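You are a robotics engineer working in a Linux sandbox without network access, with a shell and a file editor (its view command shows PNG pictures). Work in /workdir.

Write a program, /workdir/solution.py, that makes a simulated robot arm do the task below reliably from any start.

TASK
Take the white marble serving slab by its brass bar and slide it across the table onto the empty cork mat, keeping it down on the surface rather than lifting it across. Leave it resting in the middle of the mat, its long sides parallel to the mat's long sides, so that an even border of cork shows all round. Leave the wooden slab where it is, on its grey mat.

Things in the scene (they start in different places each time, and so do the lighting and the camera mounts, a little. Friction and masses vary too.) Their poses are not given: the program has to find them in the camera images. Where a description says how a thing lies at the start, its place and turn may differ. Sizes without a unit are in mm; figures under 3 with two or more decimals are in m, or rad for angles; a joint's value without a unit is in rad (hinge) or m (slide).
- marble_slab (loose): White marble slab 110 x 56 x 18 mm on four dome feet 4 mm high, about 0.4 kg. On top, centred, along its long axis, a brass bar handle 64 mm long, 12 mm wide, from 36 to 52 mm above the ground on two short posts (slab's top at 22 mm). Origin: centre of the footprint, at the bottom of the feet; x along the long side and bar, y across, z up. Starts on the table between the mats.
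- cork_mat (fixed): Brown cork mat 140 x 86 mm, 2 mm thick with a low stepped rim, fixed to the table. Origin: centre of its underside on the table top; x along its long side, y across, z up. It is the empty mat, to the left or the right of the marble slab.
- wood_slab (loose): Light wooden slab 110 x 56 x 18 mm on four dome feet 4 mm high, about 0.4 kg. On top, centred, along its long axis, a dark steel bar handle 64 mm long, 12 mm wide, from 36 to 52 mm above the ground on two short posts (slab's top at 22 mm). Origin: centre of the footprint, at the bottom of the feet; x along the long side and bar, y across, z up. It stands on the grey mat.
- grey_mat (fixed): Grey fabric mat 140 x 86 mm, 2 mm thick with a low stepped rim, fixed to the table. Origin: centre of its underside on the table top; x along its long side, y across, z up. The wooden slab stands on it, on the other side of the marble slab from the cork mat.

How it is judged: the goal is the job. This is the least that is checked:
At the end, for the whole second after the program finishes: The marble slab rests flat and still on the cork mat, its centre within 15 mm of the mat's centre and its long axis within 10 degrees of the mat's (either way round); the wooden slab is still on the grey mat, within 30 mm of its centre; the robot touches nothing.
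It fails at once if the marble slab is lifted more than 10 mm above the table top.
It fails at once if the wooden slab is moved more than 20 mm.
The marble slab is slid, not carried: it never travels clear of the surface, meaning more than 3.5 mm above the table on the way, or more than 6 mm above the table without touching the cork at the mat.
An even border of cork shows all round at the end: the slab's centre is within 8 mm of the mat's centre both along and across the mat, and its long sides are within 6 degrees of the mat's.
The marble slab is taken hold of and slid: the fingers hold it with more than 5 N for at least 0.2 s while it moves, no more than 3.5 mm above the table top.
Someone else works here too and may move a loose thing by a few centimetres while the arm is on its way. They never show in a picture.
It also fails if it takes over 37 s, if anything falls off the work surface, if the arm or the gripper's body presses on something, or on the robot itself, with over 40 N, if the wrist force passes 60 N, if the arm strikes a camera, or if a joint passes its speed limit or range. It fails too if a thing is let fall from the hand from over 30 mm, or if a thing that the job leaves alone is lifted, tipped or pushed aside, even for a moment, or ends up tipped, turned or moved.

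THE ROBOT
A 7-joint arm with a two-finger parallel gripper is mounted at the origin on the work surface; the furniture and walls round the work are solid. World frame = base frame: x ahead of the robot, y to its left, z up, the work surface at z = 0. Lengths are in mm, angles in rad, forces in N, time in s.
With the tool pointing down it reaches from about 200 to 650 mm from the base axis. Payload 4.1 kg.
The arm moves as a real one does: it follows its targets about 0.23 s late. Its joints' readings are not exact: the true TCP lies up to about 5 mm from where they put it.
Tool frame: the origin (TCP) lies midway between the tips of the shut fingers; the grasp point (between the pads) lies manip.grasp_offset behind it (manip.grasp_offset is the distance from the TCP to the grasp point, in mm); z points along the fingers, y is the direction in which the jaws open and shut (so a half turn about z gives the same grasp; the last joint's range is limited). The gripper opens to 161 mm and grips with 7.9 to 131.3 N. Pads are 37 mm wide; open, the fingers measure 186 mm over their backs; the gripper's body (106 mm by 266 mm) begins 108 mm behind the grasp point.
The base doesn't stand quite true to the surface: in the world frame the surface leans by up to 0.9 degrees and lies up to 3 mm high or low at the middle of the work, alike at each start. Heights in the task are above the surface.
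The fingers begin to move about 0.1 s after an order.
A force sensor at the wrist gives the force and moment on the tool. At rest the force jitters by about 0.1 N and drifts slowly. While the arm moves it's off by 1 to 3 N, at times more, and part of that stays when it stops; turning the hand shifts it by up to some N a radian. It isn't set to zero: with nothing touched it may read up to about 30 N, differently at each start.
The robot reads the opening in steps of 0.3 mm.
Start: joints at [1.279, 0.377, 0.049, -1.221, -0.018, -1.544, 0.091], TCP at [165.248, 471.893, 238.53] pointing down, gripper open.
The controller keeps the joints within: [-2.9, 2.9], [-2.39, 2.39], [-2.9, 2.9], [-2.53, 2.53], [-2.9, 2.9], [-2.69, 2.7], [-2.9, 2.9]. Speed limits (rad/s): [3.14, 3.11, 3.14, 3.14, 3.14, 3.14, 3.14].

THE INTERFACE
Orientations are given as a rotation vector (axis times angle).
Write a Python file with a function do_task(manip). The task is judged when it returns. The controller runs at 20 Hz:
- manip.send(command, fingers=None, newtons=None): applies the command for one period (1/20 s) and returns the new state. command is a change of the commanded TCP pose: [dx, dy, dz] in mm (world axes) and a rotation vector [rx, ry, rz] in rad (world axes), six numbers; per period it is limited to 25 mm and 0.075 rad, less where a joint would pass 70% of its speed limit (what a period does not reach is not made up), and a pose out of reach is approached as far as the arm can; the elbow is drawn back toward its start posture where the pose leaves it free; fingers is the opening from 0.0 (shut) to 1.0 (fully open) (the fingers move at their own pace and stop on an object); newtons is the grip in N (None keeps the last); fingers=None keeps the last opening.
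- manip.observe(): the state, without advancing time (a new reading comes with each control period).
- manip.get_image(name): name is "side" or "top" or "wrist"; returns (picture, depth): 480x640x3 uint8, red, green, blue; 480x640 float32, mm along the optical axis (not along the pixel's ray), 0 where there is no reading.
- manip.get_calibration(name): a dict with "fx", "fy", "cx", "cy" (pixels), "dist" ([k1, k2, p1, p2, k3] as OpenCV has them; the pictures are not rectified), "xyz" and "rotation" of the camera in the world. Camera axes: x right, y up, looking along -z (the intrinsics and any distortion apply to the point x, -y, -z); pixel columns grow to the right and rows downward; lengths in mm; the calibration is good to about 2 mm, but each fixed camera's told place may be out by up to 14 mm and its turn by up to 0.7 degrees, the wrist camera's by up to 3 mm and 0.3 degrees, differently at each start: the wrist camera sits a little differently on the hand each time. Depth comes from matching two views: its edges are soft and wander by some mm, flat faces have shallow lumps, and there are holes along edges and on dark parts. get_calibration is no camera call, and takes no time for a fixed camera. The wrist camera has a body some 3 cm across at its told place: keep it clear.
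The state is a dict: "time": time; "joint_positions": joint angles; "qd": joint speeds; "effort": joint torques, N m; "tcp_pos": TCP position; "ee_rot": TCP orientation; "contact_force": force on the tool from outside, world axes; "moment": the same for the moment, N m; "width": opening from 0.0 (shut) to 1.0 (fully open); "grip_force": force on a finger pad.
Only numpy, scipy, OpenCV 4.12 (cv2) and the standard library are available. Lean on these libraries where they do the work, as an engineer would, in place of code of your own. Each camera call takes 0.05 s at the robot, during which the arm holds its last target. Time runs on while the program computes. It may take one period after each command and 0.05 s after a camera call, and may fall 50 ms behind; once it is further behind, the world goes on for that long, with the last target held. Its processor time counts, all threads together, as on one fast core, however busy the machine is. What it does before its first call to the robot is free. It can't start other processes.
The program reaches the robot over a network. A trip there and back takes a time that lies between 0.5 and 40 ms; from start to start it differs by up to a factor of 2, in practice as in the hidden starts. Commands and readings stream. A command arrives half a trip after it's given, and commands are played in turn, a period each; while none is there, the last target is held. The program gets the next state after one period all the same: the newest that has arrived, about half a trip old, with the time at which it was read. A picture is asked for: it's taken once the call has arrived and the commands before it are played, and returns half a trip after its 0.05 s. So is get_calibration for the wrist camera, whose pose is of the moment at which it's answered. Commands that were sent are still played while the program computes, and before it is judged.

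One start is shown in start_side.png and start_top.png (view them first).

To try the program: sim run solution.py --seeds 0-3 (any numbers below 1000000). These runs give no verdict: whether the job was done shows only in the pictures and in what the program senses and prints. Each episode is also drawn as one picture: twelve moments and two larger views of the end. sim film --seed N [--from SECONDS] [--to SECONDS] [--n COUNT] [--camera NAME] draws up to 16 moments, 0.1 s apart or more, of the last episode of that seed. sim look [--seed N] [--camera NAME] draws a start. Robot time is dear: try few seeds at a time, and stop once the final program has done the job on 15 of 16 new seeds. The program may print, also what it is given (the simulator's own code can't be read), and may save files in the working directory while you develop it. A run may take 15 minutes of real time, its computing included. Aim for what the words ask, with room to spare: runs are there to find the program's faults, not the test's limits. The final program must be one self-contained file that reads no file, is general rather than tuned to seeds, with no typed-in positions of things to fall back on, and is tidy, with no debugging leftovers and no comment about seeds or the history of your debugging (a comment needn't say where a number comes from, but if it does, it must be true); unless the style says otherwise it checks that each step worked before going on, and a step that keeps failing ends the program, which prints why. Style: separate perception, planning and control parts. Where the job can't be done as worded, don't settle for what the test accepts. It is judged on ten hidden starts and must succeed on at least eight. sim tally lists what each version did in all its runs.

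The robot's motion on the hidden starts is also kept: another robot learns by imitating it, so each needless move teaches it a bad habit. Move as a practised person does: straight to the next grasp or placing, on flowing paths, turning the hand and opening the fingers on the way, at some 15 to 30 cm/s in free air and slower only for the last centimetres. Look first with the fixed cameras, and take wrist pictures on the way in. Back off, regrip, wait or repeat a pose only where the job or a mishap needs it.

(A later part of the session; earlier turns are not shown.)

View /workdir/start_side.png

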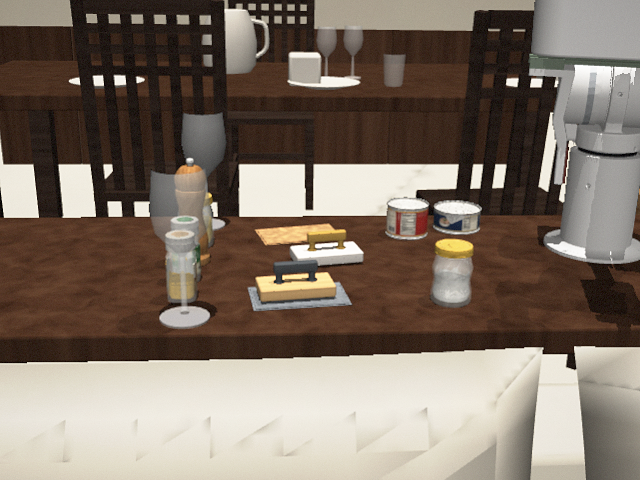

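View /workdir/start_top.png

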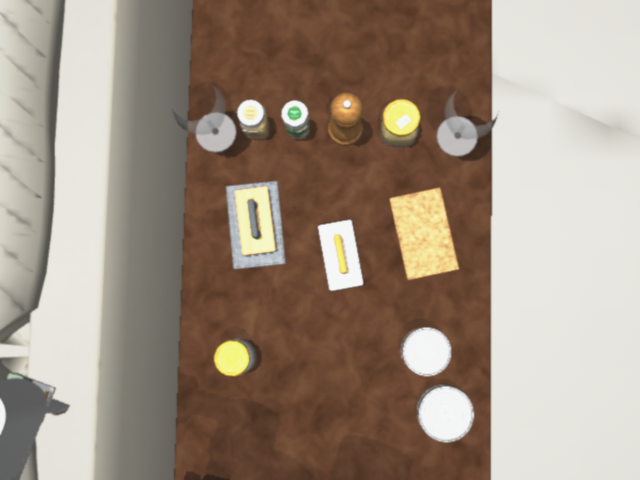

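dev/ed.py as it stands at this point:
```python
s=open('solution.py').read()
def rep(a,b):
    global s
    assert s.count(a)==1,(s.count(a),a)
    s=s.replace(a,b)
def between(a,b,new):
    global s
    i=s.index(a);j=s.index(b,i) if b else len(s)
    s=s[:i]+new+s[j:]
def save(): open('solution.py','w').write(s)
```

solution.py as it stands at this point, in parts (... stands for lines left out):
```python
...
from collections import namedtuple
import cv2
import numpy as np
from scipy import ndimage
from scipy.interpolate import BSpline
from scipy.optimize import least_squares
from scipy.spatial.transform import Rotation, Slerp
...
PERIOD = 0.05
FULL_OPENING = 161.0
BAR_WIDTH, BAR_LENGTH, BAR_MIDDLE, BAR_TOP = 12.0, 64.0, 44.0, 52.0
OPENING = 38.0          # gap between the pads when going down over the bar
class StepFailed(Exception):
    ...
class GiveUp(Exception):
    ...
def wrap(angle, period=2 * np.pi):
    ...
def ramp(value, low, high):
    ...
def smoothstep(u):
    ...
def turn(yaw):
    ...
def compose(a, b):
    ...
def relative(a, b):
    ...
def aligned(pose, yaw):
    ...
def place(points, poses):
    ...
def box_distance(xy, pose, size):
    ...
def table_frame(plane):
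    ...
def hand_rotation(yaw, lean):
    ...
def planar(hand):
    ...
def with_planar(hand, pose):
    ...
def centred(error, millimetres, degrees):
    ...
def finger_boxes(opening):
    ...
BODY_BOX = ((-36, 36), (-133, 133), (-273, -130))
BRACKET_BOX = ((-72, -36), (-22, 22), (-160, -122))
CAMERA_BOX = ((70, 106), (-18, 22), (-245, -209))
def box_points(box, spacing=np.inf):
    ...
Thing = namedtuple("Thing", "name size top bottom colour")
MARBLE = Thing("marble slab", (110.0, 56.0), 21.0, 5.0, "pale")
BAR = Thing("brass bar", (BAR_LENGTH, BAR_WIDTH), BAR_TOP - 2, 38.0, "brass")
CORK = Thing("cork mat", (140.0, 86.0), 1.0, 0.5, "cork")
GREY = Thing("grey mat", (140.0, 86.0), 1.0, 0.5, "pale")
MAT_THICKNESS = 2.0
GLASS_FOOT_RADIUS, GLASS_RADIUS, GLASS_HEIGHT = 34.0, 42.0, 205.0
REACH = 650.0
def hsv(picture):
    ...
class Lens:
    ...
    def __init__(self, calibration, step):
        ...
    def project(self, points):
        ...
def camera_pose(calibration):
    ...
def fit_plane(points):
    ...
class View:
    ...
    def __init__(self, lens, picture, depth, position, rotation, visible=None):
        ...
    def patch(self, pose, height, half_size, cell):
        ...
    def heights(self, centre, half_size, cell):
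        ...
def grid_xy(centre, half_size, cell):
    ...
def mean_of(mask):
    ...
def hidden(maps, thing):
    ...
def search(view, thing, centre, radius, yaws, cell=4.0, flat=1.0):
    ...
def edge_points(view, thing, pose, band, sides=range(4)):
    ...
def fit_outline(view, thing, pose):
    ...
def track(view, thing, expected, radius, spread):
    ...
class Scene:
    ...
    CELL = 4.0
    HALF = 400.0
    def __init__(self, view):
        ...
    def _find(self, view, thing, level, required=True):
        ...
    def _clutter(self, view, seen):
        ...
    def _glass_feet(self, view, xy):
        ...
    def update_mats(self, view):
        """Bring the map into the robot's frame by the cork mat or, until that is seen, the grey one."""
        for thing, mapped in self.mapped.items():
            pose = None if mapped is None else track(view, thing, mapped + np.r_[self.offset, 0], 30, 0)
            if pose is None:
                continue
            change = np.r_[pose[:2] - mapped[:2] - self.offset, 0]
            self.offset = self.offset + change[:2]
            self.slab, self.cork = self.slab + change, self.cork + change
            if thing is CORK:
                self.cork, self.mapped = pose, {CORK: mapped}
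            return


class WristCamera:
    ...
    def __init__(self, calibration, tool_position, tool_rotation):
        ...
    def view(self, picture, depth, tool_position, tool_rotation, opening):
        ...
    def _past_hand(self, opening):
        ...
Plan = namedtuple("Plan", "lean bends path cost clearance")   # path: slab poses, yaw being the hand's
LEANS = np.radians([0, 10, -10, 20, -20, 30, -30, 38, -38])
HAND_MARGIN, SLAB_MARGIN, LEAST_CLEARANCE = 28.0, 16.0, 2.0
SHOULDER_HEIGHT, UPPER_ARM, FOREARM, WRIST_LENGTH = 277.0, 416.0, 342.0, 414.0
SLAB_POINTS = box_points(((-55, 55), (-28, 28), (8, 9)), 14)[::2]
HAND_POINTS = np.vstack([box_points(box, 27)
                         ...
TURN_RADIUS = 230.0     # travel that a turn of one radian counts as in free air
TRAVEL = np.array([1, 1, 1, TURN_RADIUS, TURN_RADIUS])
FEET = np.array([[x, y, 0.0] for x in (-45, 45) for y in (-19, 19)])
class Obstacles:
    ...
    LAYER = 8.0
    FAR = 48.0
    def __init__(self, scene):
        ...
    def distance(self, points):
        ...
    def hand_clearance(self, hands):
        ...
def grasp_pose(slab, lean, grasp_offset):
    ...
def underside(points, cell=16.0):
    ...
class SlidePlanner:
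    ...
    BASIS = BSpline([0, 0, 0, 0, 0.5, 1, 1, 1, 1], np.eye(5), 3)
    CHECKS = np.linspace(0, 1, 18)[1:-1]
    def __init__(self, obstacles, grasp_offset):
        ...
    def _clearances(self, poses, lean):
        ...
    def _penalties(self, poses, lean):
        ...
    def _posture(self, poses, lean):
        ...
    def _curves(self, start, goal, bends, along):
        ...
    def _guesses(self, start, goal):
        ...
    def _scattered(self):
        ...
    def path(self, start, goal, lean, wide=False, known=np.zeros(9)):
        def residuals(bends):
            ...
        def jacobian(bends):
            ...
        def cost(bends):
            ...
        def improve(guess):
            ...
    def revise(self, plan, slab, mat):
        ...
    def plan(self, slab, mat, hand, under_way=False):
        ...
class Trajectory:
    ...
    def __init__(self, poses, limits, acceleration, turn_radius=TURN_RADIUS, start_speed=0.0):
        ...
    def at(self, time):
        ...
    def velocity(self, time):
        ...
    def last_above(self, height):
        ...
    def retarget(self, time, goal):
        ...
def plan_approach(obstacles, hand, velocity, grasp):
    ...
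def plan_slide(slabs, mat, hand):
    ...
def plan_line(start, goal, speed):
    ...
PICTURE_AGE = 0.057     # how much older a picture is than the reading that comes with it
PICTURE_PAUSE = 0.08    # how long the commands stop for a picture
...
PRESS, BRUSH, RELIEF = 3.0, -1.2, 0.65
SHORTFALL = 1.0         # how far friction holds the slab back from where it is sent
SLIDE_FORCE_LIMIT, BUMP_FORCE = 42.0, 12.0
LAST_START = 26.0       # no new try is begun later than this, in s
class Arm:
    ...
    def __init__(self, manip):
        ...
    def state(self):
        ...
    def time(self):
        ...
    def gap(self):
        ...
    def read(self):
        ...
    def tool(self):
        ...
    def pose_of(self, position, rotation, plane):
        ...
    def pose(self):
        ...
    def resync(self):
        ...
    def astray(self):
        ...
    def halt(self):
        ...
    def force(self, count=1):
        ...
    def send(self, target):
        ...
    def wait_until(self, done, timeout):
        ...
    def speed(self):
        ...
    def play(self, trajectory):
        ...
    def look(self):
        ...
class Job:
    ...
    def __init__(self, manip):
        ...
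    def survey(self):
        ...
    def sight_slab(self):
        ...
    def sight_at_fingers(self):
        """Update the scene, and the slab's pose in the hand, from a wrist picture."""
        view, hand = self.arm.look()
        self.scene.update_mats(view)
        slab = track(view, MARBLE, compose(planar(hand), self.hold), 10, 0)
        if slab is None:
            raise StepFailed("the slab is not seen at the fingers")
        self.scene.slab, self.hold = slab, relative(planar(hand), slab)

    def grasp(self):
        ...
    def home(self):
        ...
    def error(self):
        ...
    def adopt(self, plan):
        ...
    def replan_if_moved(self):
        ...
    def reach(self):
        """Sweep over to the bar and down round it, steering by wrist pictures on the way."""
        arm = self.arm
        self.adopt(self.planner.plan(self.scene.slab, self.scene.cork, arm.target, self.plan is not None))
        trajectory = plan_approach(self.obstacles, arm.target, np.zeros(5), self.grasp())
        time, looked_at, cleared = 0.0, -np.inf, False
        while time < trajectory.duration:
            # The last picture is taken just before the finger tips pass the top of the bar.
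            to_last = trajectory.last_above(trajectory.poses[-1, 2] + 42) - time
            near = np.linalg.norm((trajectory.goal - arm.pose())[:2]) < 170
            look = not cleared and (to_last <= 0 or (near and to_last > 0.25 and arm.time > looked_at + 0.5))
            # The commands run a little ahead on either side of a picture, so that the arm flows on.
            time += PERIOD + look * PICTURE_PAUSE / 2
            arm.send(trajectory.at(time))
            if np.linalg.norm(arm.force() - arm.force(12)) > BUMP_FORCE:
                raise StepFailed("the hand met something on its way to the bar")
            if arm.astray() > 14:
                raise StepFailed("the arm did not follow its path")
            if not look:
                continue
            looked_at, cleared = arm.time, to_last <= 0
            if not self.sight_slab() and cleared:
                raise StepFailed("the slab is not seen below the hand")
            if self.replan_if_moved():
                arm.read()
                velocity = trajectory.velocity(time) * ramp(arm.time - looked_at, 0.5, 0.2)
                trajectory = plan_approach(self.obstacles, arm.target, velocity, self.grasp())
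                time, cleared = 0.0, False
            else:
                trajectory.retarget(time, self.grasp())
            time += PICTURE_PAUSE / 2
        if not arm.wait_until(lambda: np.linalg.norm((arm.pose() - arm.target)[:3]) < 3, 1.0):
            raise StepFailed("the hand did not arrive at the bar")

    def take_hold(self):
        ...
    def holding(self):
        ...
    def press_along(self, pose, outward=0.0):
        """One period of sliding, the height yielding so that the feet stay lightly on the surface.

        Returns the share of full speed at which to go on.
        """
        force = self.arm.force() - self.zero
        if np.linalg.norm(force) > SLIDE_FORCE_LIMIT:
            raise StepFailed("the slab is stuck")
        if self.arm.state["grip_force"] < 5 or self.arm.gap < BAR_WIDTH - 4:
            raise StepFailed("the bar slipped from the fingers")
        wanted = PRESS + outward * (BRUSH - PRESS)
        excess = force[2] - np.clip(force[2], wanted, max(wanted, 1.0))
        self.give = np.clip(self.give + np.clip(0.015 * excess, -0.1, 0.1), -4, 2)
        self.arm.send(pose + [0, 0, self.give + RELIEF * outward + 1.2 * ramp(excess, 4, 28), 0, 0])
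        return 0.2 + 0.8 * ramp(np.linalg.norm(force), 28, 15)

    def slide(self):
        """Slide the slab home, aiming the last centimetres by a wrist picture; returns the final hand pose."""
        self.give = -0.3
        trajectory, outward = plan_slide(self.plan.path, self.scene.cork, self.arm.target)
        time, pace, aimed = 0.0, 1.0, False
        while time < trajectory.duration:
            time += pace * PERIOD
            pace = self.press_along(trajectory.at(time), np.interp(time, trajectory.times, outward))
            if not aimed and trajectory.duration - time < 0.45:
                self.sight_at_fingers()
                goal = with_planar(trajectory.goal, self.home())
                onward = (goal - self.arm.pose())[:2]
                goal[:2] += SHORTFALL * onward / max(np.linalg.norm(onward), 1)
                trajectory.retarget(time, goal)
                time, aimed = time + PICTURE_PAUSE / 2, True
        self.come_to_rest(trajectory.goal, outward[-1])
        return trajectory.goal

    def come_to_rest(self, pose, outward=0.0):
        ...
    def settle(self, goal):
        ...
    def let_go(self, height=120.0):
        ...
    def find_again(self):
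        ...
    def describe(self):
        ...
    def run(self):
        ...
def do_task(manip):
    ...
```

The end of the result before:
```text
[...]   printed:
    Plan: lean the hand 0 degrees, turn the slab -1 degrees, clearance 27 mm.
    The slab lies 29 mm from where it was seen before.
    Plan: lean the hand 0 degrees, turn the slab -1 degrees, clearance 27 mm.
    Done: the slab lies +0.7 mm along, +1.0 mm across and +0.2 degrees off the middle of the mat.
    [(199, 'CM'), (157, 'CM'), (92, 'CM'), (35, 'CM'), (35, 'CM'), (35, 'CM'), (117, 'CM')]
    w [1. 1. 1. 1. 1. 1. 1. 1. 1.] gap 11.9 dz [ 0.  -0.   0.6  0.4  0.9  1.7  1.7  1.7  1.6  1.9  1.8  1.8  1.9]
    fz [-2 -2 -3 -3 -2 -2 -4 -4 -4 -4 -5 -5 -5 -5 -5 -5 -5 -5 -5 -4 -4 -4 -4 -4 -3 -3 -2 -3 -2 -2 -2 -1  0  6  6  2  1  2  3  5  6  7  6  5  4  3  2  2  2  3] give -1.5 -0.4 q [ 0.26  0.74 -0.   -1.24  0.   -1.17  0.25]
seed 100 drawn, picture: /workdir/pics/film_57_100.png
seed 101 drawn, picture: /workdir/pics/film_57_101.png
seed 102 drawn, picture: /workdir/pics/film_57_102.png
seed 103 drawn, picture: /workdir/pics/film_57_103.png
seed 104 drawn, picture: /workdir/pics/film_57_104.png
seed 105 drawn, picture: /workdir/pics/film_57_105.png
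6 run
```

```bash
cd /workdir; cat > dev/e11.py <<'E'
from ed import *
rep("np.clip(0.015 * excess, -0.1, 0.1)","np.clip((0.015 + 0.005 * outward) * excess, -0.1, 0.1)")
rep('''until that is seen, the grey one."""''','''until that is seen, the grey one.

        Returns whether the cork mat was seen.
        """''')
rep('''                self.cork, self.mapped = pose, {CORK: mapped}
            return
''','''                self.cork, self.mapped = pose, {CORK: mapped}
            return thing is CORK
        return False
''')
rep('''        """Update the scene, and the slab's pose in the hand, from a wrist picture."""
        view, hand = self.arm.look()
        self.scene.update_mats(view)
''','''        """Update the scene and the slab's pose in the hand; returns whether the mat showed too."""
        view, hand = self.arm.look()
        mat_seen = self.scene.update_mats(view)
''')
rep('''slab, relative(planar(hand), slab)
''','''slab, relative(planar(hand), slab)
        return mat_seen
''')
rep("time, pace, aimed = 0.0, 1.0, False","time, pace, looks = 0.0, 1.0, [0.45, 0.1]   # in s before the end; the second if the hand hid the mat")
rep('''            if not aimed and trajectory.duration - time < 0.45:
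                self.sight_at_fingers()
''','''            if looks and trajectory.duration - time < looks[0]:
                looks = [] if self.sight_at_fingers() else looks[1:]
''')
rep("time, aimed = time + PICTURE_PAUSE / 2, True","time += PICTURE_PAUSE / 2")
save()
E
python3 dev/e11.py; (cat solution.py; echo VERBOSE=0; cat dev/dbg_tail.py) > dbg.py; sim run dbg.py --seeds 0,14,105 | grep -v "^    v "
cat >> dbg.py <<'E'
_ss=Job.sight_slab
def ss(self):
    r=_ss(self)
    if not hasattr(self,'late'):
        if self.arm.pose()[2]>112: self.scene.slab=self.scene.slab+[12,22,0]
        else: self.late=1
    return r
Job.sight_slab=ss
E
sim run dbg.py --seeds 104
```

```bash
cd /workdir; cat solution.py; awk 'length>120' solution.py
```

```text
seed 0: ran (9.71 s, 0.17 s of it while the program computed)
  peaks (forces smoothed over 0.04 s; joint_speed as a share of its limit): {'wrist_N': 6.54, 'joint_speed': 0.3}
  printed:
    Plan: lean the hand 0 degrees, turn the slab -93 degrees, clearance 19 mm.
    Done: the slab lies +2.0 mm along, -1.0 mm across and +0.4 degrees off the middle of the mat.
    [(201, 'CM'), (151, 'CM'), (93, 'CM'), (36, 'CM'), (36, 'cM'), (36, 'CM'), (36, 'CM'), (118, 'CM')]
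    w [0. 0. 0. 0. 0. 0. 0. 0. 0.] gap 11.9 dz [ 0.  -0.   0.  -0.  -0.1  0.7  1.2  1.2  1.5  1.5  1.4  1.4  1.4]
    fz [3 3 3 3 3 2 2 1 1 1 1 1 1 1 1 1 0 0 0 0 1 0 1 0 0 0 1 0 0 1 1 1 2 2 2 3 3 3 3 2 2 3 3 3 3 3 3 3 3] give -1.3 -0.3 q [ 0.78  0.53 -0.34 -1.68  0.2  -0.97  0.61]
seed 14: ran (9.83 s, 0.19 s of it while the program computed)
  peaks (forces smoothed over 0.04 s; joint_speed as a share of its limit): {'wrist_N': 8.36, 'joint_speed': 0.22}
  printed:
    Plan: lean the hand -10 degrees, turn the slab -32 degrees, clearance 15 mm.
    Done: the slab lies +1.1 mm along, -0.2 mm across and -0.4 degrees off the middle of the mat.
    [(201, 'CM'), (152, 'CM'), (101, 'CM'), (38, 'CM'), (37, 'CM'), (38, 'CM'), (117, 'CM')]
    w [0.2 0.9 1.  1.  1.  1.  1.  1.  1. ] gap 11.9 dz [ 0.  -0.   0.1  0.4  1.6  2.   1.9  1.9  1.8  2.   2.5  2.2  2.4]
    fz [-1 -1  0  0  1  2  4  0 -2 -3 -3 -3 -4 -4 -3 -1  1 -1 -2 -2 -3 -2 -2 -2 -2 -1  0  0  1  2  4  5  5  5  4  2  4  5  1 -2 -3 -2 -1  3  5  2  0 -1 -2  0  4] give -0.8 -0.2 q [ 0.21  0.62 -0.2  -1.49  0.18 -0.88 -0.22]
seed 105: ran (10.17 s, 0.09 s of it while the program computed)
  peaks (forces smoothed over 0.04 s; joint_speed as a share of its limit): {'wrist_N': 10.47, 'joint_speed': 0.2}; upsets: ['marble_slab was moved 29 mm at 2.7 s']
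  printed:
    Plan: lean the hand 0 degrees, turn the slab -1 degrees, clearance 27 mm.
    The slab lies 29 mm from where it was seen before.
    Plan: lean the hand 0 degrees, turn the slab -1 degrees, clearance 27 mm.
    Done: the slab lies +0.8 mm along, +1.3 mm across and +0.2 degrees off the middle of the mat.
    [(199, 'CM'), (157, 'CM'), (92, 'CM'), (35, 'CM'), (34, 'CM'), (35, 'CM'), (117, 'CM')]
    w [1. 1. 1. 1. 1. 1. 1. 1. 1.] gap 11.9 dz [ 0.  -0.   0.6  0.3  0.8  1.6  1.6  1.5  1.5  1.9  1.8  1.9  2. ]
    fz [-2 -2 -3 -3 -2 -2 -5 -4 -4 -4 -5 -5 -5 -5 -5 -5 -5 -5 -5 -4 -2 -3 -3 -2 -1 -1  0 -1  0 -1  0  1  2  8  8  4  2  2  4  5  6  7  6  5  3  2  1  1  1  1] give -1.6 -0.4 q [ 0.26  0.74 -0.   -1.24  0.   -1.17  0.25]
seed 0 drawn, picture: /workdir/pics/film_60_0.png
seed 14 drawn, picture: /workdir/pics/film_60_14.png
seed 105 drawn, picture: /workdir/pics/film_60_105.png
3 run
seed 104: ran (10.17 s, 0.22 s of it while the program computed)
  peaks (forces smoothed over 0.04 s; joint_speed as a share of its limit): {'wrist_N': 11.78, 'joint_speed': 0.18}
  printed:
    Plan: lean the hand 0 degrees, turn the slab -3 degrees, clearance 25 mm.
    The slab lies 25 mm from where it was seen before.
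    Plan: lean the hand 0 degrees, turn the slab -3 degrees, clearance 22 mm.
    The slab lies 25 mm from where it was seen before.
    Plan: lean the hand 0 degrees, turn the slab -3 degrees, clearance 25 mm.
    Done: the slab lies +0.6 mm along, -0.4 mm across and +0.2 degrees off the middle of the mat.
    [(200, 'CM'), (164, 'CM'), (95, 'CM'), (89, 'CM'), (34, 'CM'), (34, 'CM'), (34, 'CM'), (116, 'CM')]
    w [0. 0. 0. 0. 0. 0.] gap 11.9 dz [ 0.  -0.  -0.   0.   0.2  1.9  1.9  2.2  2.2]
    fz [-1 -1  0  0  0  0  0  1  1  2  2  3  4  4  4  3  3  6  8  6  6  6  6  6  6  4  4  4  4  5  5  6  5  5  6  7] give -0.8 -0.1 q [ 0.45  0.65 -0.04 -1.42  0.02 -1.08  0.59]
    v [ 0  0  0  2  7 13 18 20 21 21 21 21 22 22 22 23 24 25 17 21 21 19 16 15 13  4  8  9  8 10  9  8  6  2  1  0  0  0  1  6 10 11  8 10  9  7  9  5  1  0  1  2  1  3 10 16 15  9  3]
seed 104 drawn, picture: /workdir/pics/film_61_104.png
1 run
```

```text
"""Slide the marble slab by its brass bar onto the middle of the cork mat.

Lengths are in mm, angles in rad, forces in N. Work is done in the table frame: the world frame
levelled onto the measured table top. A thing's pose is (x, y, yaw); the hand's pose is
(x, y, height, yaw, lean), where lean is its turn about the jaw axis, that is along the bar.
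"""
from collections import namedtuple

import cv2
import numpy as np
from scipy import ndimage
from scipy.interpolate import BSpline
from scipy.optimize import least_squares
from scipy.spatial.transform import Rotation, Slerp

cv2.setNumThreads(1)

PERIOD = 0.05
FULL_OPENING = 161.0
BAR_WIDTH, BAR_LENGTH, BAR_MIDDLE, BAR_TOP = 12.0, 64.0, 44.0, 52.0
OPENING = 38.0          # gap between the pads when going down over the bar


class StepFailed(Exception):
    """A step did not work; the job may be taken up again."""


class GiveUp(Exception):
    """The job cannot be done safely."""


# ======================================================================================
# Geometry
# ======================================================================================

def wrap(angle, period=2 * np.pi):
    return (angle + period / 2) % period - period / 2


def ramp(value, low, high):
    return np.clip((value - low) / (high - low), 0, 1)


def smoothstep(u):
    u = np.clip(u, 0, 1)
    return u * u * (3 - 2 * u)


def turn(yaw):
    return np.array([[np.cos(yaw), -np.sin(yaw)], [np.sin(yaw), np.cos(yaw)]])


def compose(a, b):
    """The planar pose b, given in frame a, in a's parent frame."""
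    return np.r_[a[:2] + turn(a[2]) @ b[:2], a[2] + b[2]]


def relative(a, b):
    """The planar pose b as seen from a."""
    return np.r_[turn(-a[2]) @ (b[:2] - a[:2]), b[2] - a[2]]


def aligned(pose, yaw):
    """The same rectangle, taken the way round that lies nearest to yaw."""
    return np.r_[pose[:2], yaw + wrap(pose[2] - yaw, np.pi)]


def place(points, poses):
    """Body points (n, 3) at each of the planar poses (m, 3): an (m, n, 3) array."""
    poses = np.atleast_2d(poses)
    cos, sin = np.cos(poses[:, 2:3]), np.sin(poses[:, 2:3])
    x = poses[:, 0:1] + cos * points[:, 0] - sin * points[:, 1]
    y = poses[:, 1:2] + sin * points[:, 0] + cos * points[:, 1]
    return np.stack([x, y, np.broadcast_to(points[:, 2], x.shape)], axis=-1)


def box_distance(xy, pose, size):
    """Signed distance of points from a rectangle, negative inside."""
    beyond = np.abs((xy - pose[:2]) @ turn(pose[2])) - np.asarray(size) / 2
    return np.linalg.norm(np.maximum(beyond, 0), axis=-1) + np.minimum(beyond.max(axis=-1), 0)


def table_frame(plane):
    """Rotation and origin in the world of the table top z = a x + b y + c."""
    return Rotation.from_rotvec([plane[1], -plane[0], 0]), np.array([0, 0, plane[2]])


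def hand_rotation(yaw, lean):
    return Rotation.from_euler("ZYX", [yaw, lean, np.pi])


def planar(hand):
    return hand[[0, 1, 3]]


def with_planar(hand, pose):
    return np.r_[pose[:2], hand[2], pose[2], hand[4]]


def centred(error, millimetres, degrees):
    return np.abs(error[:2]).max() < millimetres and abs(error[2]) < np.radians(degrees)


# Boxes round the hand in the tool frame, as (x range, y range, z range).
def finger_boxes(opening):
    gap = opening / 2
    right = [((-19, 19), (gap, gap + 13), (-45, 0)),
             ((-19, 19), (gap + 4, gap + 22), (-120, -45)),
             ((-32, 32), (gap, gap + 52), (-135, -119))]
    return right + [(x, (-y[1], -y[0]), z) for x, y, z in right]


BODY_BOX = ((-36, 36), (-133, 133), (-273, -130))
BRACKET_BOX = ((-72, -36), (-22, 22), (-160, -122))
CAMERA_BOX = ((70, 106), (-18, 22), (-245, -209))


def box_points(box, spacing=np.inf):
    """Points on a box's faces, at most spacing apart (its corners by default)."""
    axes = [np.linspace(lo, hi, max(2, int(np.ceil((hi - lo) / spacing)) + 1)) for lo, hi in box]
    points = np.stack(np.meshgrid(*axes), axis=-1).reshape(-1, 3)
    return points[np.isclose(points[:, :, None], np.array(box)).any(axis=(1, 2))]


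# ======================================================================================
# Perception
# ======================================================================================

# colour: the map that shows the thing; top, bottom: heights of its outline
Thing = namedtuple("Thing", "name size top bottom colour")
MARBLE = Thing("marble slab", (110.0, 56.0), 21.0, 5.0, "pale")
BAR = Thing("brass bar", (BAR_LENGTH, BAR_WIDTH), BAR_TOP - 2, 38.0, "brass")
CORK = Thing("cork mat", (140.0, 86.0), 1.0, 0.5, "cork")
GREY = Thing("grey mat", (140.0, 86.0), 1.0, 0.5, "pale")
MAT_THICKNESS = 2.0
GLASS_FOOT_RADIUS, GLASS_RADIUS, GLASS_HEIGHT = 34.0, 42.0, 205.0
REACH = 650.0


def hsv(picture):
    return cv2.split(cv2.cvtColor(picture.astype(np.float32) / 255, cv2.COLOR_RGB2HSV))


class Lens:
    """A camera's intrinsics, with the rays through every step-th pixel."""

    def __init__(self, calibration, step):
        c = calibration
        self.matrix = np.array([[c["fx"], 0, c["cx"]], [0, c["fy"], c["cy"]], [0, 0, 1]])
        self.dist = np.asarray(c["dist"], float)
        self.step = step
        pixels = np.mgrid[0:480:step, 0:640:step][::-1].transpose(1, 2, 0).astype(np.float32)
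        xy = cv2.undistortPoints(pixels.reshape(-1, 1, 2), self.matrix, self.dist)
        self.rays = np.dstack([xy.reshape(pixels.shape), np.ones(pixels.shape[:2])])

    def project(self, points):
        zero = np.zeros(3)
        return cv2.projectPoints(points, zero, zero, self.matrix, self.dist)[0][:, 0]


def camera_pose(calibration):
    """Place and axes (x right, y down, z ahead) of a calibrated camera."""
    flip = Rotation.from_euler("x", np.pi)
    return np.asarray(calibration["xyz"], float), Rotation.from_rotvec(calibration["rotation"]) * flip


def fit_plane(points):
    """Robust fit of z = a x + b y + c."""
    design = np.c_[points[:, :2], np.ones(len(points))]
    plane = np.array([0, 0, np.median(points[:, 2])])
    for band in (25, 12, 6, 4):
        near = np.abs(design @ plane - points[:, 2]) < band
        if near.sum() < 100:
            raise StepFailed("the table top is not in view")
        plane = np.linalg.lstsq(design[near], points[near, 2], rcond=None)[0]
    return plane


class View:
    """One picture, with its camera placed relative to the table top seen in it."""

    def __init__(self, lens, picture, depth, position, rotation, visible=None):
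        self.lens, self.picture = lens, picture
        self.visible = np.ones(depth.shape, np.uint8) if visible is None else visible
        some = np.s_[::lens.step, ::lens.step]
        self.has_depth = (depth[some] > 0) & (self.visible[some] > 0)
        cloud = (lens.rays * depth[some][..., None]) @ rotation.as_matrix().T + position
        hue, saturation, value = hsv(picture[some])
        wood = self.has_depth & (saturation > 0.3) & (np.abs(cloud[..., 2]) < 45)
        if wood.sum() < 100:
            raise StepFailed("the table top is not in view")
        self.table_hue, self.table_value = np.median(hue[wood]), np.median(value[wood])
        bare = cloud[wood & (np.abs(hue - self.table_hue) < 4)]
        self.plane = fit_plane(bare[::len(bare) // 4000 + 1])
        tilt, origin = table_frame(self.plane)
        self.cloud = (cloud - origin) @ tilt.as_matrix()
        self.level = (self.has_depth & (np.abs(self.cloud[..., 2]) < 12)).astype(np.float32)
        self.position = tilt.inv().apply(position - origin)
        self.axes = (tilt.inv() * rotation).as_matrix()

    def patch(self, pose, height, half_size, cell):
        """Colour maps of a level rectangle seen from straight above; rows run along its y."""
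        count = 2 * np.round(np.divide(half_size, cell)).astype(int) + 1
        steps = turn(pose[2]) * cell
        corner = pose[:2] - steps @ (count // 2)
        to_camera = self.axes.T @ np.c_[np.r_[steps, [[0, 0]]], np.r_[corner, height] - self.position]
        u, v = cv2.initUndistortRectifyMap(self.lens.matrix, self.lens.dist, np.linalg.inv(to_camera),
                                           np.eye(3), tuple(count.tolist()), cv2.CV_32FC1)
        hue, saturation, value = hsv(cv2.remap(self.picture, u, v, cv2.INTER_LINEAR))
        yellower = wrap(hue - self.table_hue, 360)
        return {"pale": ramp(saturation, 0.34, 0.12),
                "cork": ramp(yellower, 2, 9) * ramp(saturation, 0.1, 0.2) * (yellower < 50),
                "brass": ramp(yellower, 4, 9) * ramp(saturation, 0.25, 0.4) * (yellower < 50),
                "light": value > 1.1 * self.table_value,
                "level": cv2.remap(self.level, u / self.lens.step, v / self.lens.step, cv2.INTER_LINEAR),
                "visible": cv2.remap(self.visible, u, v, cv2.INTER_NEAREST).astype(np.float32)}

    def heights(self, centre, half_size, cell):
        """Greatest height in each cell of the grid that patch() uses; -inf where none is seen."""
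        count = 2 * int(round(half_size / cell)) + 1
        points = self.cloud[self.has_depth]
        index = np.round((points[:, :2] - centre) / cell).astype(int) + count // 2
        inside = ((index >= 0) & (index < count)).all(axis=1)
        grid = np.full(count * count, -np.inf)
        np.maximum.at(grid, index[inside, 1] * count + index[inside, 0], points[inside, 2])
        return grid.reshape(count, count).astype(np.float32)


def grid_xy(centre, half_size, cell):
    count = int(round(half_size / cell))
    line = np.arange(-count, count + 1) * cell
    return np.stack(np.meshgrid(line, line), axis=-1) + centre


def mean_of(mask):
    return (mask / mask.sum()).astype(np.float32)


def hidden(maps, thing):
    """Where the hand, or the slab lying on the cork, may cover the thing."""
    return (maps["visible"] < 1) | ((maps["pale"] > 0.7) & (thing is CORK))


def search(view, thing, centre, radius, yaws, cell=4.0, flat=1.0):
    """Best match of a thing's colour pattern round centre: (pose, score up to 1)."""
    half_kernel = np.hypot(*thing.size) / 2 + 8
    maps = view.patch(np.r_[centre, 0], thing.top, (radius + half_kernel,) * 2, cell)
    colour = np.where(hidden(maps, thing), 0.4, maps[thing.colour] * flat).astype(np.float32)
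    if thing is MARBLE:
        bar = view.patch(np.r_[centre, 0], BAR_MIDDLE, (radius + half_kernel,) * 2, cell)
        brass = (bar["brass"] * bar["visible"]).astype(np.float32)
    xy = grid_xy(0, half_kernel, cell)
    best = (None, -np.inf)
    for yaw in yaws:
        pose = np.array([0, 0, yaw])
        outside = box_distance(xy, pose, thing.size)
        inside, ring = (outside < -1) & (outside > -13), (outside > 1) & (outside < 8)
        score = cv2.matchTemplate(colour, mean_of(inside) - 0.7 * mean_of(ring), cv2.TM_CCORR)
        if thing is MARBLE:
            on_bar = box_distance(xy, pose, BAR.size) < 0
            score = 0.7 * score + 0.3 * cv2.matchTemplate(brass, mean_of(on_bar), cv2.TM_CCORR)
        _, peak, _, at = cv2.minMaxLoc(score)
        if peak > best[1]:
            best = (np.r_[centre + (np.array(at) - len(score) // 2) * cell, yaw], peak)
    return best


def edge_points(view, thing, pose, band, sides=range(4)):
    """Outline points within band of where pose puts them: rows of (side, along, outward offset)."""
    cell, found = 0.5, []
    for side in sides:
        reach, span = thing.size[side % 2] / 2, thing.size[1 - side % 2] / 2 - 5
        edge = compose(compose(pose, np.array([0, 0, side * np.pi / 2])), np.array([reach, 0, 0]))
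        faces_camera = relative(edge, view.position)[0] > 0
        maps = view.patch(edge, thing.bottom if faces_camera else thing.top, (band + 2, span), cell)
        fall = -np.gradient(cv2.GaussianBlur(maps[thing.colour], (0, 0), 1.5, sigmaY=2.5)[::6], cell, axis=1)
        fall[ndimage.maximum_filter(hidden(maps, thing), (5, 7))[::6]] = 0
        column = fall.argmax(axis=1)
        row = np.flatnonzero(fall.max(axis=1) > 0.06)
        found.append(np.c_[np.full(len(row), side), row * 6 * cell - span,
                           (column[row] - fall.shape[1] // 2) * cell])
    return np.vstack(found)


def fit_outline(view, thing, pose):
    """Refine a rough pose on the thing's edges; None if too little of its outline agrees."""
    for band in (9, 4):
        points = edge_points(view, thing, pose, band)
        if thing is MARBLE:     # the bar's sides show between the fingers where the slab's do not
            points = np.vstack([points, edge_points(view, BAR, pose, band, sides=(1, 3))])
        side, along, offset = points.T
        if len(side) < 25:
            return None
        # unknowns: shift in x and y, turn, and a small even growth that blur gives the outline
        design = np.c_[np.cos(side * np.pi / 2), np.sin(side * np.pi / 2), -along / 50, np.ones(len(side))]
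        weight = np.ones(len(side))
        for scale in (4, 2, 1, 0.7, 0.7):
            normal = design.T @ (design * weight[:, None]) + np.diag([0.01, 0.01, 0.01, 3])
            change = np.linalg.solve(normal, design.T @ (weight * offset))
            misfit = design @ change - offset
            weight = 1 / (1 + (misfit / scale) ** 2)
        pose = compose(pose, change[:3] / [1, 1, 50])
    good = np.abs(misfit) < 1.5
    ends, sides = good[side % 2 == 0].sum(), good[side % 2 == 1].sum()
    return pose if ends >= 7 and sides >= 16 and good.mean() > 0.6 and abs(change[3]) < 2.5 else None


def track(view, thing, expected, radius, spread):
    """A thing's pose, within radius and +-spread of where it is expected; None if not seen."""
    yaws = expected[2] + np.linspace(-spread, spread, 2 * int(spread / 0.1) + 1)
    pose, score = search(view, thing, expected[:2], radius, yaws)
    pose = fit_outline(view, thing, pose) if score > 0.3 else None
    return None if pose is None else aligned(pose, expected[2])


class Scene:
    """The things on the table: first from the top camera, then corrected by the wrist camera."""

    CELL = 4.0
    HALF = 400.0

    def __init__(self, view):
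        self.centre = np.array([REACH * 2 / 3, view.position[1]])
        seen = view.heights(self.centre, self.HALF, self.CELL)
        filled = ndimage.median_filter(seen, 3)
        low = (filled > -20) & (filled < 60)
        self.slab = self._find(view, MARBLE, low)
        self.cork = self._find(view, CORK, np.abs(filled) < 12)
        self.grey = self._find(view, GREY, low, required=False)
        self.heights = self._clutter(view, seen)
        self.mapped = {CORK: self.cork, GREY: self.grey}
        self.offset = np.zeros(2)       # from the top camera's map to the robot's frame

    def _find(self, view, thing, level, required=True):
        half_kernel = np.hypot(*thing.size) / 2 + 8
        pose, score = search(view, thing, self.centre, self.HALF - half_kernel,
                             np.arange(0, np.pi, np.pi / 24), self.CELL, level)
        fitted = fit_outline(view, thing, pose) if score > 0.5 else None
        pose = pose if fitted is None and score > 0.7 else fitted
        if pose is None and required:
< truncated lines 341-694 >
...  self.states = [manip.observe()]
        self.plane = np.zeros(3)            # the table plane in use, which eases toward seen_plane
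        self.seen_plane = np.zeros(3)
        self.camera = WristCamera(manip.get_calibration("wrist"), *self.tool())
        self.opening, self.grip = OPENING, 30.0
        self.target = np.zeros(5)
        self.resync()

    @property
    def state(self):
        return self.states[-1]

    @property
    def time(self):
        return self.state["time"]

    @property
    def gap(self):
        return self.state["width"] * FULL_OPENING

    def read(self):
        self.states.append(self.manip.observe())

    def tool(self):
        return self.state["tcp_pos"], Rotation.from_rotvec(self.state["ee_rot"])

    def pose_of(self, position, rotation, plane):
        tilt, origin = table_frame(plane)
        yaw, lean, _ = (tilt.inv() * rotation).as_euler("ZYX")
        return np.r_[tilt.inv().apply(position - origin), self.target[3] + wrap(yaw - self.target[3]), lean]

    def pose(self):
        return self.pose_of(*self.tool(), self.plane)

    def resync(self):
        """Take the measured pose as the commanded one; for an arm at rest in free air."""
        self.position, self.rotation = self.tool()
        self.target = self.pose()
        self.sent = [self.target] * 16

    def astray(self):
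        """How far the hand is from the path lately commanded, however late it follows that."""
        path = np.array(self.sent[-16:])
        path = np.linspace(path[:-1], path[1:], 6).reshape(-1, 5)
        return np.linalg.norm((path - self.pose()) * TRAVEL, axis=1).min()

    def halt(self):
        """Take back the commands that the arm has yet to follow, and come to rest."""
        back = self.sent[-7]
        for _ in range(8):
            self.send(back)
        self.wait_until(lambda: self.speed() < 3, 1.0)
        if self.astray() > 5:
            self.resync()

    def force(self, count=1):
        return np.mean([state["contact_force"] for state in self.states[-count:]], axis=0)

    def send(self, target):
        self.plane = self.plane + 0.3 * (self.seen_plane - self.plane)
        tilt, origin = table_frame(self.plane)
        move = tilt.apply(target[:3]) + origin - self.position
        spin = (tilt * hand_rotation(*target[3:]) * self.rotation.inv()).as_rotvec()
        share = 1 / max(1, np.linalg.norm(move) / 22, np.linalg.norm(spin) / 0.07)
        self.position = self.position + share * move
        self.rotation = Rotation.from_rotvec(share * spin) * self.rotation
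        self.target = target
        self.sent.append(target)
        self.states.append(self.manip.send(share * np.r_[move, spin], self.opening / FULL_OPENING, self.grip))

    def wait_until(self, done, timeout):
        deadline = self.time + timeout
        while not done() and self.time < deadline:
            self.send(self.target)
        return done()

    def speed(self):
        before, now = self.states[-2:]
        return np.linalg.norm(now["tcp_pos"] - before["tcp_pos"]) / max(now["time"] - before["time"], 0.01)

    def play(self, trajectory):
        for time in np.arange(PERIOD, trajectory.duration + PERIOD, PERIOD):
            self.send(trajectory.at(time))

    def look(self):
        """A wrist view, and the hand's pose when it was taken."""
        before = self.state
        picture, depth = self.manip.get_image("wrist")
        self.read()
        share = np.clip(1 - PICTURE_AGE / max(self.time - before["time"], PERIOD), 0, 1)
        position = (1 - share) * before["tcp_pos"] + share * self.state["tcp_pos"]
        rotation = Slerp([0, 1], Rotation.from_rotvec([before["ee_rot"], self.state["ee_rot"]]))(share)
        view = self.camera.view(picture, depth, position, rotation, self.gap)
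        return view, self.pose_of(position, rotation, view.plane)


class Job:
    """The steps of the job, each checked before the next."""

    def __init__(self, manip):
        self.manip = manip
        self.scene = self.survey()
        self.obstacles = Obstacles(self.scene)
        self.planner = SlidePlanner(self.obstacles, manip.grasp_offset)
        self.arm = Arm(manip)
        self.plan = None
        self.planned_offset = None      # the scene's offset when the plan was made
        self.hold = None                # the slab's pose in the hand
        self.zero = None                # the force reading with nothing touched
        self.give = 0.0                 # height given or taken to keep the slab pressed down lightly

    def survey(self):
        calibration = self.manip.get_calibration("top")
        lens = Lens(calibration, 2)
        for _ in range(3):
            try:
                return Scene(View(lens, *self.manip.get_image("top"), *camera_pose(calibration)))
            except StepFailed as failure:
                reason = failure
        raise GiveUp(reason)

    def sight_slab(self):
        """Update the scene from a wrist picture; False if it does not show the slab."""
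        view, _ = self.arm.look()
        self.arm.seen_plane = view.plane
        self.scene.update_mats(view)
        slab = track(view, MARBLE, self.scene.slab, 70, 0.5)
        if slab is not None:
            self.scene.slab = slab
        return slab is not None

    def sight_at_fingers(self):
        """Update the scene and the slab's pose in the hand; returns whether the mat showed too."""
        view, hand = self.arm.look()
        mat_seen = self.scene.update_mats(view)
        slab = track(view, MARBLE, compose(planar(hand), self.hold), 10, 0)
        if slab is None:
            raise StepFailed("the slab is not seen at the fingers")
        self.scene.slab, self.hold = slab, relative(planar(hand), slab)
        return mat_seen

    def grasp(self):
        slab = aligned(self.scene.slab, self.plan.path[0, 2])
        return grasp_pose(slab, self.plan.lean, self.manip.grasp_offset)

    def home(self):
        """The planar hand pose that has the held slab in the middle of the mat."""
        return compose(aligned(self.scene.cork, self.plan.path[-1, 2]), relative(self.hold, np.zeros(3)))

    def error(self):
        """The slab's pose on the mat."""
        return relative(aligned(self.scene.cork, self.scene.slab[2]), self.scene.slab)

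    def adopt(self, plan):
        self.plan, self.planned_offset = plan, self.scene.offset
        print(f"Plan: lean the hand {np.degrees(plan.lean):.0f} degrees, turn the slab "
              f"{np.degrees(plan.path[-1, 2] - plan.path[0, 2]):.0f} degrees, clearance {plan.clearance:.0f} mm.")

    def replan_if_moved(self):
        """Plan afresh if the slab no longer lies where it did among the other things."""
        moved = aligned(self.scene.slab, self.plan.path[0, 2]) - self.plan.path[0]
        moved[:2] -= self.scene.offset - self.planned_offset
        if centred(moved, 8, 6):
            return False
        print(f"The slab lies {np.linalg.norm(moved[:2]):.0f} mm from where it was seen before.")
        plan = self.planner.revise(self.plan, self.scene.slab, self.scene.cork)
        if plan.clearance < np.clip(self.plan.clearance - 3, LEAST_CLEARANCE, 10):
            plan = self.planner.plan(self.scene.slab, self.scene.cork, self.grasp(), under_way=True)
        self.adopt(plan)
        return True

    def reach(self):
        """Sweep over to the bar and down round it, steering by wrist pictures on the way."""
        arm = self.arm
        self.adopt(self.planner.plan(self.scene.slab, self.scene.cork, arm.target, self.plan is not None))
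        trajectory = plan_approach(self.obstacles, arm.target, np.zeros(5), self.grasp())
        time, looked_at, cleared = 0.0, -np.inf, False
        while time < trajectory.duration:
            # The last picture is taken just before the finger tips pass the top of the bar.
            to_last = trajectory.last_above(trajectory.poses[-1, 2] + 42) - time
            near = np.linalg.norm((trajectory.goal - arm.pose())[:2]) < 170
            look = not cleared and (to_last <= 0 or (near and to_last > 0.25 and arm.time > looked_at + 0.5))
            # The commands run a little ahead on either side of a picture, so that the arm flows on.
            time += PERIOD + look * PICTURE_PAUSE / 2
            arm.send(trajectory.at(time))
            if np.linalg.norm(arm.force() - arm.force(12)) > BUMP_FORCE:
                raise StepFailed("the hand met something on its way to the bar")
            if arm.astray() > 14:
                raise StepFailed("the arm did not follow its path")
            if not look:
                continue
            looked_at, cleared = arm.time, to_last <= 0
            if not self.sight_slab() and cleared:
                raise StepFailed("the slab is not seen below the hand")
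            if self.replan_if_moved():
                arm.read()
                velocity = trajectory.velocity(time) * ramp(arm.time - looked_at, 0.5, 0.2)
                trajectory = plan_approach(self.obstacles, arm.target, velocity, self.grasp())
                time, cleared = 0.0, False
            else:
                trajectory.retarget(time, self.grasp())
            time += PICTURE_PAUSE / 2
        if not arm.wait_until(lambda: np.linalg.norm((arm.pose() - arm.target)[:3]) < 3, 1.0):
            raise StepFailed("the hand did not arrive at the bar")

    def take_hold(self):
        arm = self.arm
        self.hold = expected = relative(planar(self.grasp()), aligned(self.scene.slab, arm.target[3]))
        self.sight_at_fingers()
        if not centred(self.hold - expected, 6, 6):
            raise StepFailed("the bar is not squarely between the fingers")
        arm.opening = 0.0
        arm.send(arm.target)
        self.hold[1:] = 0       # the closing jaws centre the bar and square it up
        self.plan = self.planner.revise(self.plan, compose(planar(arm.target), self.hold), self.scene.cork)
        if self.plan.clearance < 0:
            raise StepFailed("the way to the mat is too narrow with this grasp")
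        arm.send(arm.target)
        self.zero = arm.force()
        if not arm.wait_until(self.holding, 1.5):
            raise StepFailed(f"the fingers did not grip the bar (gap {arm.gap:.1f} mm)")

    def holding(self):
        return self.arm.state["grip_force"] > 0.5 * self.arm.grip and abs(self.arm.gap - BAR_WIDTH) < 4

    def press_along(self, pose, outward=0.0):
        """One period of sliding, the height yielding so that the feet stay lightly on the surface.

        Returns the share of full speed at which to go on.
        """
        force = self.arm.force() - self.zero
        if np.linalg.norm(force) > SLIDE_FORCE_LIMIT:
            raise StepFailed("the slab is stuck")
        if self.arm.state["grip_force"] < 5 or self.arm.gap < BAR_WIDTH - 4:
            raise StepFailed("the bar slipped from the fingers")
        wanted = PRESS + outward * (BRUSH - PRESS)
        excess = force[2] - np.clip(force[2], wanted, max(wanted, 1.0))
        self.give = np.clip(self.give + np.clip((0.015 + 0.005 * outward) * excess, -0.1, 0.1), -4, 2)
        self.arm.send(pose + [0, 0, self.give + RELIEF * outward + 1.2 * ramp(excess, 4, 28), 0, 0])
        return 0.2 + 0.8 * ramp(np.linalg.norm(force), 28, 15)

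    def slide(self):
        """Slide the slab home, aiming the last centimetres by a wrist picture; returns the final hand pose."""
        self.give = -0.3
        trajectory, outward = plan_slide(self.plan.path, self.scene.cork, self.arm.target)
        time, pace, looks = 0.0, 1.0, [0.45, 0.1]   # in s before the end; the second if the hand hid the mat
        while time < trajectory.duration:
            time += pace * PERIOD
            pace = self.press_along(trajectory.at(time), np.interp(time, trajectory.times, outward))
            if looks and trajectory.duration - time < looks[0]:
                looks = [] if self.sight_at_fingers() else looks[1:]
                goal = with_planar(trajectory.goal, self.home())
                onward = (goal - self.arm.pose())[:2]
                goal[:2] += SHORTFALL * onward / max(np.linalg.norm(onward), 1)
                trajectory.retarget(time, goal)
                time += PICTURE_PAUSE / 2
        self.come_to_rest(trajectory.goal, outward[-1])
        return trajectory.goal

    def come_to_rest(self, pose, outward=0.0):
        for _ in range(20):
            if self.arm.speed() < 10:
                break
            self.press_along(pose, outward)
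        self.press_along(pose)

    def settle(self, goal):
        """Check the border of cork before letting go, and nudge the slab if it is uneven."""
        for _ in range(4):
            self.sight_at_fingers()
            if centred(self.error(), 3, 2):
                return
            print(f"Nudging: {self.describe()}.")
            nudge = plan_line(goal, with_planar(goal, planar(goal) + self.home() - planar(self.arm.pose())), 40)
            for time in np.arange(PERIOD, nudge.duration + 5 * PERIOD, PERIOD):
                self.press_along(nudge.at(time))
            goal = nudge.goal
            self.come_to_rest(goal)
        raise StepFailed("the slab would not settle in the middle of the mat")

    def let_go(self, height=120.0):
        """Open the fingers and rise straight off the bar."""
        arm = self.arm
        arm.opening = OPENING
        if not arm.wait_until(lambda: arm.gap > BAR_WIDTH + 10, 1.5):
            raise GiveUp("the fingers do not open")
        arm.play(plan_line(arm.target, np.r_[arm.target[:2], max(arm.target[2], height), arm.target[3:]], 200))
        arm.wait_until(lambda: arm.speed() < 40, 1.0)

    def find_again(self):
        """Look for the slab from above it, and from higher up if need be."""
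        if not self.sight_slab():
            self.let_go(230.0)
            if not self.sight_slab():
                raise GiveUp("the slab is no longer to be seen")

    def describe(self):
        along, across, skew = self.error()
        return (f"the slab lies {along:+.1f} mm along, {across:+.1f} mm across and "
                f"{np.degrees(skew):+.1f} degrees off the middle of the mat")

    def run(self):
        for _ in range(3):
            try:
                self.reach()
                self.take_hold()
                self.settle(self.slide())
            except StepFailed as failure:
                print(f"Backing off: {failure}.")
                self.arm.halt()
            self.let_go()
            self.find_again()
            if centred(self.error(), 5, 4):
                return
            if self.arm.time > LAST_START:
                raise GiveUp(f"there is no time for another try, and {self.describe()}")
        raise GiveUp(f"three tries have failed, and {self.describe()}")


def do_task(manip):
    try:
        job = Job(manip)
        job.run()
        print(f"Done: {job.describe()}.")
    except (GiveUp, StepFailed) as reason:
        print(f"Stopped: {reason}.")
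```

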